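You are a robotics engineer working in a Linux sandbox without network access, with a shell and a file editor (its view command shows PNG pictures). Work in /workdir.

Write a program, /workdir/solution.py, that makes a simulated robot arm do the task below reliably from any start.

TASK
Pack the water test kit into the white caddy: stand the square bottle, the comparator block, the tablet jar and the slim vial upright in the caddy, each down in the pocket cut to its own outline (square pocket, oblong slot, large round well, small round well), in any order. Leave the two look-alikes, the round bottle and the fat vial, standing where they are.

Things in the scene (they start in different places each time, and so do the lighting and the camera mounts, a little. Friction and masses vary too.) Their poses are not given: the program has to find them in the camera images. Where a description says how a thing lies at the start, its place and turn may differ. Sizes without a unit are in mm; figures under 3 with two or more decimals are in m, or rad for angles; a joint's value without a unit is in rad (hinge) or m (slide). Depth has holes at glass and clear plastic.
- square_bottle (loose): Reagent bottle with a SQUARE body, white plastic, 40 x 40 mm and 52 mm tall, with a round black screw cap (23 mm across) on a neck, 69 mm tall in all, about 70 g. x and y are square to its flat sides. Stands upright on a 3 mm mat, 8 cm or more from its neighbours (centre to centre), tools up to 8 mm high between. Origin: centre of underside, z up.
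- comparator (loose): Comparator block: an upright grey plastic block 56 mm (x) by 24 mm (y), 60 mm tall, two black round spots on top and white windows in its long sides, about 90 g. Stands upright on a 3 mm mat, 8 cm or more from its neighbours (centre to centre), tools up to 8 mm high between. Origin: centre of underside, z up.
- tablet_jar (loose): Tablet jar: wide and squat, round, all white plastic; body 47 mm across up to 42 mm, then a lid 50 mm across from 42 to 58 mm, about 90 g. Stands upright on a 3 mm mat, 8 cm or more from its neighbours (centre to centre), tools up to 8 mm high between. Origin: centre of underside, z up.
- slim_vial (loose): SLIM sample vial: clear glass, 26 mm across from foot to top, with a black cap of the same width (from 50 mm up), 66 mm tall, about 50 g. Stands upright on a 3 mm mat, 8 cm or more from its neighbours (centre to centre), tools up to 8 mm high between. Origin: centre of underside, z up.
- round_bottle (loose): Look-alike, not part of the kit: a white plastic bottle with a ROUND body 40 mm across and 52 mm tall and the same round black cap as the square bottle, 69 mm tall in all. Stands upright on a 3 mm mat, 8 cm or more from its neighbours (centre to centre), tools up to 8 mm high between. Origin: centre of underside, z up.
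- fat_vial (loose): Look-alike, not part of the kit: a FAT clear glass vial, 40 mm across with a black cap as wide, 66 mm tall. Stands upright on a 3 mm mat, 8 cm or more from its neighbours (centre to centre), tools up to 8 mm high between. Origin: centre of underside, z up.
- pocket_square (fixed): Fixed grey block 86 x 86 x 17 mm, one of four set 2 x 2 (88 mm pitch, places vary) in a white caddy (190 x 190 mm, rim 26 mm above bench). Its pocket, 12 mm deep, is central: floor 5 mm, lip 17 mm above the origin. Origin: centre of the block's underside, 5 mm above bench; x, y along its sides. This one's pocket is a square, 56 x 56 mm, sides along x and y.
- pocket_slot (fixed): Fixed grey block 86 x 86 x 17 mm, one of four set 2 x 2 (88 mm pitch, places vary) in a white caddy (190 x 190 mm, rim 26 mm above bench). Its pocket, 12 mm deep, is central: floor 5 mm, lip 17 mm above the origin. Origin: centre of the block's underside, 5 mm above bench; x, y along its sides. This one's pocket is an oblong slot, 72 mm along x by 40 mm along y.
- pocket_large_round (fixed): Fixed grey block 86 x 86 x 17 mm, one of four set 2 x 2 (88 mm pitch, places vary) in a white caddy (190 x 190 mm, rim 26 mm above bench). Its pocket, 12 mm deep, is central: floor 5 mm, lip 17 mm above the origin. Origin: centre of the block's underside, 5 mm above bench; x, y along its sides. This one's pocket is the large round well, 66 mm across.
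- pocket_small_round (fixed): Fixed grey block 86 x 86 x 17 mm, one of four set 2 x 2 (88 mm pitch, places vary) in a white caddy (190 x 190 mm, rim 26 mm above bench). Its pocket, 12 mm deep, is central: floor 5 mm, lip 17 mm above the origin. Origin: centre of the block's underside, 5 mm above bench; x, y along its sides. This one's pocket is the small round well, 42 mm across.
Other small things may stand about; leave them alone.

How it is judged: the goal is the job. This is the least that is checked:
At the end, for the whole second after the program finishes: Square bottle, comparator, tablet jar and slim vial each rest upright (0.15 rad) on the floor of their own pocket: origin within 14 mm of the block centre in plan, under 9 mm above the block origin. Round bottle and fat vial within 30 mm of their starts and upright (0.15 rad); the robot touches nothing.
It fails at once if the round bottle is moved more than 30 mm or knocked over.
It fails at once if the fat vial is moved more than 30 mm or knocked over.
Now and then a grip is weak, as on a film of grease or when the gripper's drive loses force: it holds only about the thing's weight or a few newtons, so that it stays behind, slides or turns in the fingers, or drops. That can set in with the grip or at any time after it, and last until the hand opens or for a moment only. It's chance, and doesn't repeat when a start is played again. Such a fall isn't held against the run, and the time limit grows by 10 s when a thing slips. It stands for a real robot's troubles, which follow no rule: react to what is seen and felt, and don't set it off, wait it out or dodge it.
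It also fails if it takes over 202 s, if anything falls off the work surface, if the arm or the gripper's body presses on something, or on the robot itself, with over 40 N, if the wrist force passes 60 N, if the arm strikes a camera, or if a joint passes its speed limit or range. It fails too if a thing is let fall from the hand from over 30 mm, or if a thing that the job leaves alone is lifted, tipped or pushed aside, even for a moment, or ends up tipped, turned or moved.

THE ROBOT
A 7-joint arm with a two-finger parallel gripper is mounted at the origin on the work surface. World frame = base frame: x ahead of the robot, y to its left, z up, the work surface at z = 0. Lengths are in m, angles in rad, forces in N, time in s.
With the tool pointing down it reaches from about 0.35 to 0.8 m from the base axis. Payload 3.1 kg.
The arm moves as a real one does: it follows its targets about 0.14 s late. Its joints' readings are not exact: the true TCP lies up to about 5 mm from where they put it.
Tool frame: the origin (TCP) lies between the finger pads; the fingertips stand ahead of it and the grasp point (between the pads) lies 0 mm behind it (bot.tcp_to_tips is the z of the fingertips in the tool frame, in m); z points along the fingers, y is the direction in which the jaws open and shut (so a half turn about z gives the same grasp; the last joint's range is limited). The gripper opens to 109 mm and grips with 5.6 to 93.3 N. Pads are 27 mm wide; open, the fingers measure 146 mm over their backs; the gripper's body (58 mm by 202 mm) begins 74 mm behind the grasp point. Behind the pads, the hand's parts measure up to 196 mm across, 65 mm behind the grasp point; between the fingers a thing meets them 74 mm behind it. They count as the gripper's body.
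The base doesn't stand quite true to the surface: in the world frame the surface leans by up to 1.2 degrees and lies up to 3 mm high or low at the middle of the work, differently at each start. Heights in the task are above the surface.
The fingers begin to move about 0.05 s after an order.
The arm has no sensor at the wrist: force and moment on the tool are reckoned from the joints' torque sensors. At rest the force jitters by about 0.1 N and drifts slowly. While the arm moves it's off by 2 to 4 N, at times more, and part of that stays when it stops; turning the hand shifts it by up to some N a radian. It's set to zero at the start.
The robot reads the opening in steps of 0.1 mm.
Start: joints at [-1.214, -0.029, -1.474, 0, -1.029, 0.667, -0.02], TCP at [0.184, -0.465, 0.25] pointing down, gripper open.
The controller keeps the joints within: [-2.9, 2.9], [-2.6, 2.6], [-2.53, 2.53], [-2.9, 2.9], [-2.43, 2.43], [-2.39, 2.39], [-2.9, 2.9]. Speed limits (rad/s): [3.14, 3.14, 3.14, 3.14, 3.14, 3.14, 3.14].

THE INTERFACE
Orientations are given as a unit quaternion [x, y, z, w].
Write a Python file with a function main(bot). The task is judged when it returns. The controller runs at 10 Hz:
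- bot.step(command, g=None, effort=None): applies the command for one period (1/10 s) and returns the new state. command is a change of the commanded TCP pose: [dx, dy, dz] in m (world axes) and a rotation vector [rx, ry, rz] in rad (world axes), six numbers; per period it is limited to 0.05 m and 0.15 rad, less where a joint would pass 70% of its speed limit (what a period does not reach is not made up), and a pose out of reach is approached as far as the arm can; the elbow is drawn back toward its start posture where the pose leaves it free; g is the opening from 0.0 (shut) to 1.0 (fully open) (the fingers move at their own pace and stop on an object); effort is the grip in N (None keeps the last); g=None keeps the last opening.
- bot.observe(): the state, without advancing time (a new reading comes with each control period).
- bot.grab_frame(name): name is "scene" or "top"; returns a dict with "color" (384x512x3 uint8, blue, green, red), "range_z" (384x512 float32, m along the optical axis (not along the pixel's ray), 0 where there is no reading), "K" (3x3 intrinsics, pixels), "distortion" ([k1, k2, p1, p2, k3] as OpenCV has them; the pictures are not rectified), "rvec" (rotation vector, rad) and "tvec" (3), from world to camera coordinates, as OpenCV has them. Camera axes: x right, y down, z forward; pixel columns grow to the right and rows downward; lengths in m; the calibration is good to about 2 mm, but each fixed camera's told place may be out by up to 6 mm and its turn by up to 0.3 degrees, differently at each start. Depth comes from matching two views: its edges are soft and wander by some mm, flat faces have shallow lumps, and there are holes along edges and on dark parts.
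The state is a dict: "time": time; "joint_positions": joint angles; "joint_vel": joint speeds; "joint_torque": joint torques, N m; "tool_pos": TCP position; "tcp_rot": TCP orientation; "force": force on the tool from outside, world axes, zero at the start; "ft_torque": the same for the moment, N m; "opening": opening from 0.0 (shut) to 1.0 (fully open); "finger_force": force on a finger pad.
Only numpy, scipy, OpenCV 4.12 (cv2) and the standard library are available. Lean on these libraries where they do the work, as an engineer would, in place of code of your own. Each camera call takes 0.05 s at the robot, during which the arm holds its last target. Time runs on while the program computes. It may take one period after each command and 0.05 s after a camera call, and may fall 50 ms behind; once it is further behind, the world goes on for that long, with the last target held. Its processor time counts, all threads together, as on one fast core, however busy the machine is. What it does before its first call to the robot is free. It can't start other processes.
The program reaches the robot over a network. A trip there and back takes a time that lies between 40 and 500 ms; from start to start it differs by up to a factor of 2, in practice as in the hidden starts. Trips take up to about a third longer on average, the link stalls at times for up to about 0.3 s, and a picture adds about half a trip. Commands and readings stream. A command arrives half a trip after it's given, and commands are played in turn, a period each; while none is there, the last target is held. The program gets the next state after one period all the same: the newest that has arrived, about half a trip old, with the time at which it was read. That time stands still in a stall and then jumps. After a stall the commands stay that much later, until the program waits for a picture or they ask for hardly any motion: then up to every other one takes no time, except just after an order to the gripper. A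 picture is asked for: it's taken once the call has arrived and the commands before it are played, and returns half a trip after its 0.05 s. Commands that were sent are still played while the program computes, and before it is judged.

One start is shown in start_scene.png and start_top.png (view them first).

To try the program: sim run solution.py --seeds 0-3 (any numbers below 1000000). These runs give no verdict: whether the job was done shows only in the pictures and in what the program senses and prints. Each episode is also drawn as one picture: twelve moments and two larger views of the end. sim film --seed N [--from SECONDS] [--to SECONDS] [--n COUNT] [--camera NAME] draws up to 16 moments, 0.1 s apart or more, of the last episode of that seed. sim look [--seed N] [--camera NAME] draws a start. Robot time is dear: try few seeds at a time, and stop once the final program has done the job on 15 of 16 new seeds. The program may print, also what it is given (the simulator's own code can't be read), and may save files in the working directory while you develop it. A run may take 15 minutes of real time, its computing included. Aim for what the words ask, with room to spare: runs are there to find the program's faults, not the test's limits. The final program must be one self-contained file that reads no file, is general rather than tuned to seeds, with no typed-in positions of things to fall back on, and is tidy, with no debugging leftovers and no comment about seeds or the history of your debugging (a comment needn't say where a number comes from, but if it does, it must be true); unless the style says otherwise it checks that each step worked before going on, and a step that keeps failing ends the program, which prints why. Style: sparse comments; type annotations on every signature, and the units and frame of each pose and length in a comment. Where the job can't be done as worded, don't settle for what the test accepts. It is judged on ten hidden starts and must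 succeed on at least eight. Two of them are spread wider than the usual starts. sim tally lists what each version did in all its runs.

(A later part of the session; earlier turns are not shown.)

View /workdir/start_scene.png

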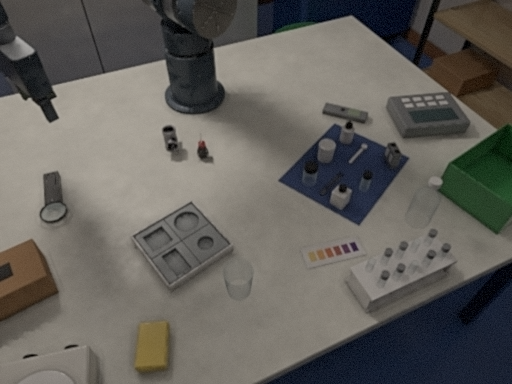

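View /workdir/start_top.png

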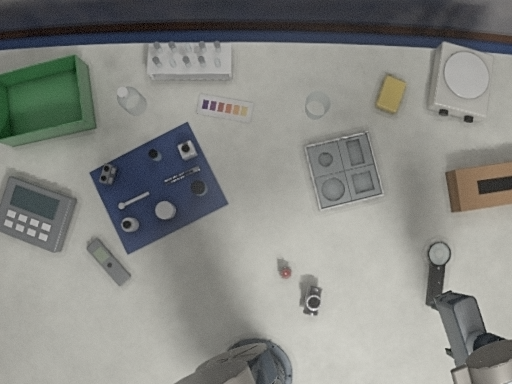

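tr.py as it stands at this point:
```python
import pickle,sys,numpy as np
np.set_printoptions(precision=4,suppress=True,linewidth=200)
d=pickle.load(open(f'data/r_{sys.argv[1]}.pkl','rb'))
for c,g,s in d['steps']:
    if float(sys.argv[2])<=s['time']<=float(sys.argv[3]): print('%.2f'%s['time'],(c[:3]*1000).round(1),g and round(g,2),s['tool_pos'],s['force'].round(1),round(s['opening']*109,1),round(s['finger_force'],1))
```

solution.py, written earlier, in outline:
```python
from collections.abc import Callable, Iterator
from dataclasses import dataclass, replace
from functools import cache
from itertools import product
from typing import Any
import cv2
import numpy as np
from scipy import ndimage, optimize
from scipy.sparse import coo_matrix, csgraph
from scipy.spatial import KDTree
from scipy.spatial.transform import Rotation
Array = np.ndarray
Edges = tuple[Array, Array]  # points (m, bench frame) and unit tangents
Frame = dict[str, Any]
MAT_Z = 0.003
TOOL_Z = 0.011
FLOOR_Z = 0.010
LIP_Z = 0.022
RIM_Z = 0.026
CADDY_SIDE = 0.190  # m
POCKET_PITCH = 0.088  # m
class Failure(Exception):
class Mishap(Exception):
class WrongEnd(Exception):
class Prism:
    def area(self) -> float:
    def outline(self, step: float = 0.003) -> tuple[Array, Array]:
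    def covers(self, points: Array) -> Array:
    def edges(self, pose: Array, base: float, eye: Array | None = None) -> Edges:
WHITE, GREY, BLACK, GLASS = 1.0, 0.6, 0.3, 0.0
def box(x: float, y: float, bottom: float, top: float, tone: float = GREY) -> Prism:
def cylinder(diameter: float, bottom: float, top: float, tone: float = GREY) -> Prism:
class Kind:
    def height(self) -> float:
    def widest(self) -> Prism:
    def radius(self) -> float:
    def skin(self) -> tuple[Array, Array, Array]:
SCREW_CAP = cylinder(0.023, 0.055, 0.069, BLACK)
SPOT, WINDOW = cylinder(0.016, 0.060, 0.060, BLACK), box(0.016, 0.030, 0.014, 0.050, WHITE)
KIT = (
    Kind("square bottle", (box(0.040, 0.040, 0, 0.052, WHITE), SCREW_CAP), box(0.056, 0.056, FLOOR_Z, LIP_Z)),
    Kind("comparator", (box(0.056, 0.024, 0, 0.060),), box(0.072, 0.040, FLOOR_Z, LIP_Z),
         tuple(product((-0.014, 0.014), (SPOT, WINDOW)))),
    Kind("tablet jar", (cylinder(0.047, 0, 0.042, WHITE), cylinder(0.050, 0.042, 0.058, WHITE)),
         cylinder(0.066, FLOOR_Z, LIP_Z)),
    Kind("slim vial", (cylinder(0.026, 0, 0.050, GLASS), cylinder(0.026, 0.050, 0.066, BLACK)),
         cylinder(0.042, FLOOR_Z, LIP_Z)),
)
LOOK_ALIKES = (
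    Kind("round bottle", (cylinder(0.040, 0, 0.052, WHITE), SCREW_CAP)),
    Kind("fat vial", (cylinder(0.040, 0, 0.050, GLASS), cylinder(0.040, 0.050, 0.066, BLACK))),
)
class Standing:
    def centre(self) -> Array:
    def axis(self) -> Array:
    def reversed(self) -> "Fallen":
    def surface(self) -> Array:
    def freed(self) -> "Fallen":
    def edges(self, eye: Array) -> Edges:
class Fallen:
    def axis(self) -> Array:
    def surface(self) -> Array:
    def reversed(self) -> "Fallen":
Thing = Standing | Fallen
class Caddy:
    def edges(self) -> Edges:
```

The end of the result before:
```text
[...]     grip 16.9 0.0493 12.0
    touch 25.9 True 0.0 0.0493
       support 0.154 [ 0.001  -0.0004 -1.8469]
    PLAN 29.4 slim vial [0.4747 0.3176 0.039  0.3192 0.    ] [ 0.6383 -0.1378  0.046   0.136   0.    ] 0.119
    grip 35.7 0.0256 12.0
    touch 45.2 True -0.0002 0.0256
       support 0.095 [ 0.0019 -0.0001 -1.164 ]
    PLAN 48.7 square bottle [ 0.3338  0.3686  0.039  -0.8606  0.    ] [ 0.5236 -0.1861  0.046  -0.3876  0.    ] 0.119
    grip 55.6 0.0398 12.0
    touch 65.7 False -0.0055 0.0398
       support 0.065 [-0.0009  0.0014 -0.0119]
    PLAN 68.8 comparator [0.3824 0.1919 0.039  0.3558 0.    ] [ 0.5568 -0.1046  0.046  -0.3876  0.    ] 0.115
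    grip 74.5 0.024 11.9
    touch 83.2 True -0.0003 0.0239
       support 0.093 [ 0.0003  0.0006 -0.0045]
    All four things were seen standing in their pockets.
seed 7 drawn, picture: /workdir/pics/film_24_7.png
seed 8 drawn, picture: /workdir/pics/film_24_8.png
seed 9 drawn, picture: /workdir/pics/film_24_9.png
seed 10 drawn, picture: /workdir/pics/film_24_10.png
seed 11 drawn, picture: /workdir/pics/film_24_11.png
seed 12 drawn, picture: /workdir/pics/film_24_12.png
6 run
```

```bash
cd /workdir; cat > an2.py <<'E'
import pickle,sys,numpy as np,cv2
np.set_printoptions(precision=1,suppress=True,linewidth=220)
T=[]
for tag in sys.argv[1:]:
    d=pickle.load(open(f'data/r_{tag}.pkl','rb'));S=d['steps']
    last=0
    for i,(c,g,s) in enumerate(S):
        if g==0: last=i
        if g is not None and g>0 and s['opening']<g-.05 and last and i>last:
            print(tag,round(s['time']),'fz',np.array([S[j][2]['force'][2] for j in range(i-26,i+6,2)]),'ff min',min(S[j][2]['finger_force'] for j in range(last+12,i)).__round__(1));last=0
    n,i,s,f=[x for x in d['frames'] if x[0]=='top'][-1];n,i,s,f2=d['frames'][-1]
    p=[S[j][2]['tool_pos'] for j in range(len(S)) if S[j][1] and S[j][2]['finger_force']>.5];p=np.mean(p,0)
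    T.append(np.vstack([cv2.resize(cv2.getRectSubPix(cv2.convertScaleAbs(f['color'],alpha=1.3),(110,110),tuple(cv2.projectPoints(p[None],f['rvec'],f['tvec'],f['K'],f['distortion'])[0].ravel())),(480,480),interpolation=cv2.INTER_CUBIC) for f in(f,f2)]))
cv2.imwrite('o.png',np.hstack(T))
E
python3 an2.py 939290055 939290891 997814834 939306565
```

View /workdir/o.png

```text
939290055 27 fz [-1.2 -2.7 -1.9 -2.4 -2.  -2.  -2.5 -1.9 -2.1 -2.5  6.4 15.9 18.9 19.5  1.6 -2. ] ff min 12.0
939290055 47 fz [-2.8 -3.1 -2.9 -1.8 -2.6 -1.4 -2.  -0.8 -1.4 -0.6 -1.1  0.7  0.5 -0.3 -0.3 -1.1] ff min 6.9
939290055 66 fz [-3.1 -1.4 -2.1 -1.5 -2.8 -3.9 -2.9 -3.4 -1.8  0.2 -0.1  0.2 -0.6  0.  -0.3 -1.3] ff min 12.0
939290055 83 fz [-1.2 -2.2 -2.4 -0.7 -1.9 -3.3 -3.2 -3.1 -3.5 -2.4  6.5 13.5 18.6 18.7 17.4  0.1] ff min 11.9
939290891 28 fz [-1.4 -1.6 -1.6 -1.2 -1.5 -1.4 -1.9 -1.7 -1.6  2.  13.8 23.3 23.9 23.2 22.6 -0.2] ff min 12.0
939290891 48 fz [-0.1 -1.6  0.  -1.  -2.1 -1.8 -0.8  0.2 -1.   3.6 14.7 24.6 23.  22.7 20.4 -1. ] ff min 12.0
939290891 66 fz [-0.7  0.1  0.1 -0.4  0.1  1.   0.1 -0.3  1.1  1.8  0.7  0.7  1.1  2.2  2.   0.9] ff min 12.0
939290891 86 fz [-1.1 -1.3 -1.7 -0.9 -0.3 -0.6 -0.9  0.1 -1.  -0.3  9.6 22.7 21.6 22.6 21.2  1.2] ff min 12.0
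997814834 26 fz [-0.6 -0.8 -1.6 -2.1 -1.2 -0.4 -0.1  1.  -0.5  7.3 13.2 20.2 20.8 20.8 17.9 -0.9] ff min 12.0
997814834 45 fz [ 0.2 -1.5 -1.7 -1.4 -0.8  0.5 -0.3 -1.6 -1.3  7.9 14.6 19.9 20.6 20.7 15.4 -1.3] ff min 12.0
997814834 66 fz [-0.6  0.4 -0.   1.  -0.  -0.7 -1.  -1.1 -1.2 -0.5  1.5  2.   1.3  1.8  1.9  0.6] ff min 12.0
997814834 83 fz [-1.1 -0.4 -0.4 -0.2 -0.5  0.7  0.  -0.6  0.7  0.1 11.6 19.8 24.5 23.9 22.2  0.2] ff min 11.9
939306565 29 fz [-1.5 -0.9 -0.3 -1.4 -1.6 -1.  -0.3  0.4  0.1  7.7 15.1 19.9 20.8 21.1 21.1  0.3] ff min 11.9
939306565 51 fz [-1.4  0.7 -0.4 -1.5 -0.1 -0.8 -0.  -0.4 -0.5  0.1  8.3 19.3 23.2 23.9 24.   1.6] ff min 12.0
939306565 72 fz [-1.4 -0.5 -2.  -0.9 -2.2 -1.6 -1.2 -1.8 -1.7 -1.   5.5 14.5 21.1 21.6 21.5 -2. ] ff min 12.0
939306565 94 fz [-0.8 -0.1 -1.7 -0.9 -0.1 -0.5 -0.5  0.7 -0.   0.3  9.8 17.6 18.3 18.2 18.2 16.5] ff min 12.0
```

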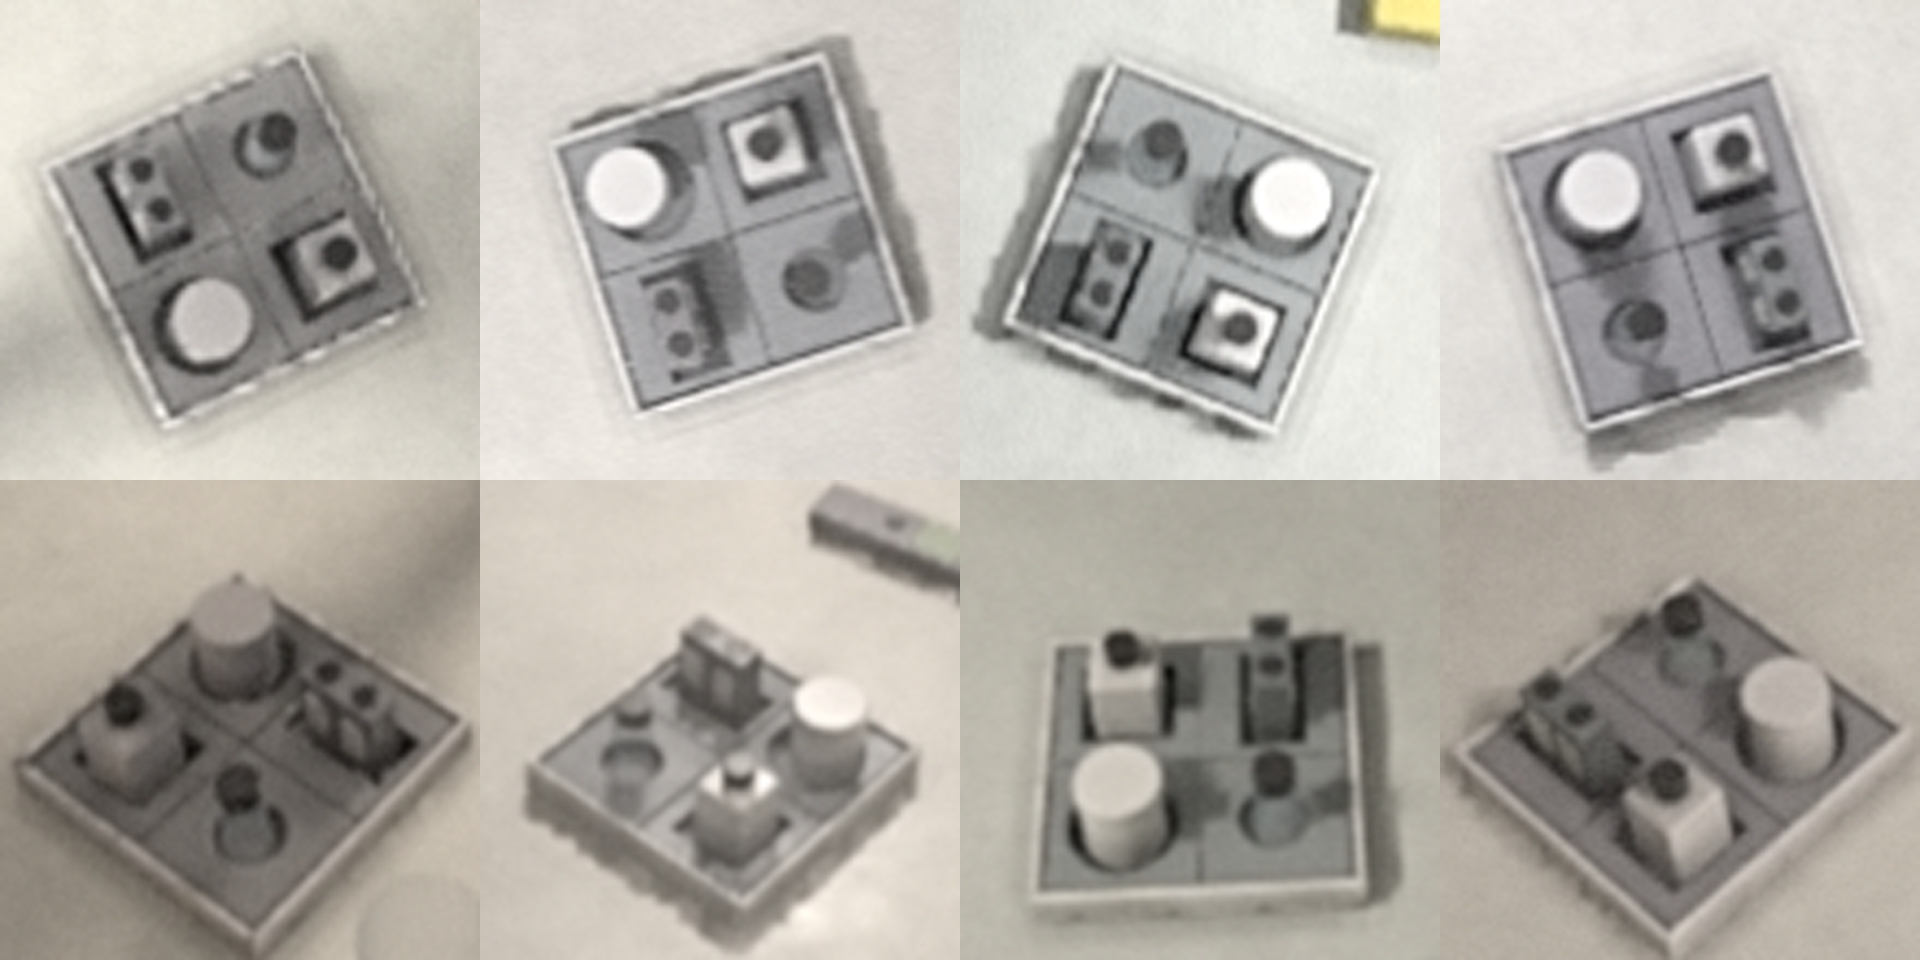

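```bash
cd /workdir; cat > t4.py <<'E'
import pickle,glob,time,sys
from solution import *
np.set_printoptions(precision=1,suppress=True,linewidth=200)
class B:
    def __init__(s,d): s.d=d;s.f={n:[f[3] for f in d['frames'] if f[0]==n][:3] for n in('top','scene')};s.i=0
    def grab_frame(s,n): s.i+=1;return s.f[n][s.i%3]
    def observe(s): return s.d['steps'][0][2]
def draw(view,E,c,r):
    uv=view.camera.project(at_height(c,0.03)[None])[0].round().astype(int);S=7
    I=cv2.resize(cv2.getRectSubPix(view.colour,(2*r+1,2*r+1),tuple(map(float,uv))),None,fx=S,fy=S,interpolation=cv2.INTER_CUBIC)
    I=np.clip(I*1.2,0,255).astype('u1')
    for p in view.camera.project(E): cv2.circle(I,tuple((((p-uv+r+.5)*S-.5)*16).astype(int)),14,(0,0,255),-1,16,4)
    return I
if __name__=='__main__':
  for f in sorted(glob.glob('data/r_*.pkl')):
    p=Packer(B(pickle.load(open(f,'rb'))));V=[p.look('top',3),p.look('scene',3)]
    P=V[0].points;out=[]
    for k in KIT:
        t=p.things[k];m=(plan_distance(P,t.pose)<.04)&(P[...,2]>.04)
        out.append(str(np.r_[(P[m][:,:2].mean(0)-t.pose[:2]),(fit_standing(V[:1],k,t.pose[:2],MAT_Z)[0].pose-t.pose)[:2],(fit_standing(V[1:],k,t.pose[:2],MAT_Z)[0].pose-t.pose)[:2]]*1e3))
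    print(f[7:16],*out)
    if sys.argv[1] in f: cv2.imwrite('o.png',np.hstack([draw(v,join([t.edges(v.camera.position) for t in p.things.values()])[0],p.mat.pose[:2],65) for v in V]))
E
python3 t4.py 939290891; python3 tr.py 939290891 17.3 20.2
```

View /workdir/o.png

```text
423572343 [-3.3 -0.2 -0.2  0.3 -0.1 -0.4] [-0.6 -0.9  0.   0.2 -0.1 -0.6] [ 0.9 -4.8 -0.5 -0.   1.1 -0.8] [-4.1 -3.1  0.8  0.5 -8.7 -0.1]
423580586 [-7.  -1.3 -0.  -0.3 -0.4  0.7] [-1.2 -2.7 -0.1 -0.3  0.2  0.5] [ 0.5 -1.1  0.4 -0.5 -0.7  1. ] [ 1.8 -2.8  0.1 -0.5 -0.2  0.4]
423592579 [-0.6 -5.5  0.2 -0.3 -1.   1.2] [-3.  -0.6  0.4 -0.5 -1.5 -0.3] [-0.9 -2.1  0.  -0.5 -0.3  1. ] [ 0.9 -1.8 -0.4 -0.8 -0.1  0.7]
423679037 [ 2.  -3.6 -0.  -0.1  0.7  3.3] [ 0.4 -3.4  0.3 -0.2 -0.8  1.2] [ 1.2 -2.7  0.2 -0.2 -1.3  0.9] [-0.2  0.3  1.3 -0.6 -1.6  0.9]
546570491 [ 1.5  2.2 -0.2  0.2  0.2 -0.4] [ 3.9 -1.4 -0.  -0.3  0.   0.8] [-3.5  2.4  0.3 -0.4 -0.2  0.9] [-1.7 -4.3  0.4  0.3 -1.  -1.2]
632699406 [ 1.9 -1.  -0.1 -0.   0.2 -0.2] [-3.1  2.2  0.   0.7  0.3 -1.3] [-1.2 -0.1  0.2 -0.2 -0.5  0.6] [-0.   2.4 -1.  -0.4 -1.1  0.3]
763738486 [ 2.5  4.4 -0.2 -0.3  1.  -0.2] [ 2.1  1.7 -0.8 -0.1  1.3  0.3] [ 1.8  2.3  0.  -0.5  0.1  0.9] [-2.2  0.6  1.   0.1 -0.3  0. ]
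782418091 [-7.  -1.3 -0.  -0.3 -0.4  0.7] [-1.2 -2.7 -0.1 -0.3  0.2  0.5] [ 0.5 -1.1  0.4 -0.5 -0.7  1. ] [ 1.8 -2.8  0.1 -0.5 -0.2  0.4]
782469257 [-0.6 -5.5  0.2 -0.3 -1.   1.2] [-3.  -0.6  0.4 -0.5 -1.5 -0.3] [-0.9 -2.1  0.  -0.5 -0.3  1. ] [ 0.9 -1.8 -0.4 -0.8 -0.1  0.7]
939290055 [-1.3 -2.4 -0.1  0.3  1.3 -1.1] [ 1.9  0.9 -0.1  0.3  1.3 -1.1] [-0.4 -2.8  0.5  0.7 -1.4 -1.7] [ 2.2 -1.2  0.1 -0.4 -0.7  2. ]
939290625 [ 0.8  0.4 -0.2  0.1  0.8 -0.2] [-1.9 -0.7 -0.  -0.7 -0.1  1.2] [ 1.   3.4 -0.1 -0.8  0.1  1.7] [-1.3 -1.5  0.2 -0.6 -0.4  0.6]
939290891 [-4.   0.4 -0.  -0.4  0.3  0.8] [-1.6  3.   0.1 -0.3 -0.3  0.4] [-2.6  1.3  0.  -0.6  1.   2.4] [ 0.2 -2.6  1.4 -0.3 -1.3 -0. ]
939306565 [-2.3  1.1  0.  -0.2  0.2  0.1] [-2.4  1.8  0.   0.  -0.4  0. ] [-1.3 -1.1  0.1  0.1 -0.  -0.7] [ 2.7  1.   0.3 -0.  -2.8  2.2]
992246742 [-0.4  1.6 -0.1 -0.2  0.2  0.6] [ 2.6 -0.2 -0.2 -0.1  0.2  0.1] [ 0.5 -1.  -0.2 -0.4  2.   1.6] [-1.5 -4.1  2.1 -0.1 -0.9  0.5]
997814834 [ 1.5 -2.4 -0.2 -0.3 -1.   2.3] [-4.3  2.4 -0.2 -0.1  0.7 -0.8] [-2.3 -1.2 -0.2 -0.1 -0.7  0.3] [-1.9  0.3 -0.  -0.3  0.7  1.5]
17.32 [0. 0. 0.] None [ 0.4636 -0.4076  0.0559] [ 1.9 -1.3 -1.4] 74.0 0.0
17.40 [0. 0. 0.] None [ 0.4633 -0.4072  0.0512] [ 2.2 -3.  -0.9] 74.0 0.0
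17.48 [0. 0. 0.] None [ 0.4628 -0.407   0.048 ] [ 1.6 -1.8 -2.1] 74.0 0.0
17.62 [0. 0. 0.] 0.0 [ 0.4636 -0.4078  0.0476] [ 1.8 -1.2 -1.5] 74.0 0.0
17.73 [0. 0. 0.] None [ 0.4637 -0.4078  0.0475] [ 1.6 -1.3 -1. ] 74.0 0.0
17.82 [0. 0. 0.] None [ 0.4637 -0.4078  0.0475] [ 2.  -1.1 -1.5] 74.0 0.0
17.93 [0. 0. 0.] None [ 0.464  -0.408   0.0476] [ 1.9 -1.9 -1. ] 67.2 0.0
18.01 [0. 0. 0.] None [ 0.4638 -0.4079  0.0474] [ 1.4 -1.6 -1. ] 52.2 0.0
18.07 [0. 0. 0.] None [ 0.4639 -0.408   0.0475] [ 1.4 -1.6 -1.8] 49.5 12.0
18.23 [0. 0. 0.] None [ 0.4637 -0.4079  0.0475] [ 1.6 -1.9 -1. ] 49.5 12.0
18.31 [0. 0. 0.] None [ 0.4637 -0.4079  0.0474] [ 1.8 -1.8 -0. ] 49.5 12.0
18.40 [ 0.  -0.   0.5] None [ 0.4637 -0.4079  0.0474] [ 1.9 -2.   0.2] 49.5 12.0
18.46 [ 0. -0.  1.] None [ 0.4637 -0.4079  0.0474] [ 1.9 -2.1 -0. ] 49.5 12.0
18.62 [ 0. -0.  1.] None [ 0.4637 -0.4078  0.0474] [ 1.8 -1.9  0.5] 49.5 12.0
18.72 [ 0. -0.  1.] None [ 0.4636 -0.4078  0.0474] [ 1.6 -2.4  0.1] 49.5 12.0
18.82 [ 0. -0.  1.] None [ 0.4634 -0.4076  0.0475] [ 1.4 -1.9 -0.5] 49.5 12.0
18.93 [ 0. -0.  1.] None [ 0.4631 -0.4073  0.0475] [ 0.2 -1.4 -1.9] 49.5 12.0
19.01 [ 0.  -0.   0.5] None [ 0.4629 -0.4071  0.0478] [ 0.6 -2.  -1.7] 49.5 12.0
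19.10 [ 0.  -0.   2.7] None [ 0.4631 -0.4072  0.0493] [ 1.3 -1.4 -2. ] 49.5 12.0
19.22 [ 0.1 -0.1  8.2] None [ 0.4637 -0.4078  0.0514] [ 1.3 -0.9 -1.5] 49.5 12.0
19.32 [ 0.1 -0.1 11. ] None [ 0.4636 -0.4078  0.0525] [ 1.1 -0.5 -0.5] 49.5 12.0
19.42 [ 0.1 -0.1 11. ] None [ 0.4636 -0.4077  0.0533] [ 0.9 -1.3 -1.6] 49.5 12.0
19.52 [ 0.1 -0.1 11. ] None [ 0.4629 -0.4071  0.0552] [ 1.6 -1.8 -2.7] 49.5 12.0
19.61 [ 0.1 -0.1 11. ] None [ 0.4626 -0.4068  0.061 ] [ 1.3 -0.4 -3.2] 49.5 12.0
19.73 [ 0.1 -0.1 11. ] None [ 0.464  -0.4081  0.0742] [ 1.1 -1.9 -2.6] 49.5 12.0
19.81 [ 0.1 -0.1  8.2] None [ 0.4648 -0.4088  0.0842] [ 0.7 -1.1 -0.7] 49.5 12.0
19.92 [ 0.  -0.   2.7] None [ 0.4646 -0.4086  0.0958] [ 1.7 -1.8 -1.9] 49.5 12.0
20.02 [-1.6 -0.   0. ] None [ 0.4643 -0.4083  0.107 ] [ 1.4 -1.2 -1.8] 49.5 12.0
20.11 [-6.6  0.   0.1] None [ 0.4644 -0.4085  0.116 ] [ 2.  -0.6 -1.7] 49.5 12.0
20.20 [-13.1   0.9   0.1] None [ 0.465  -0.409   0.1247] [ 2.2 -2.1  0.4] 49.5 12.0
```

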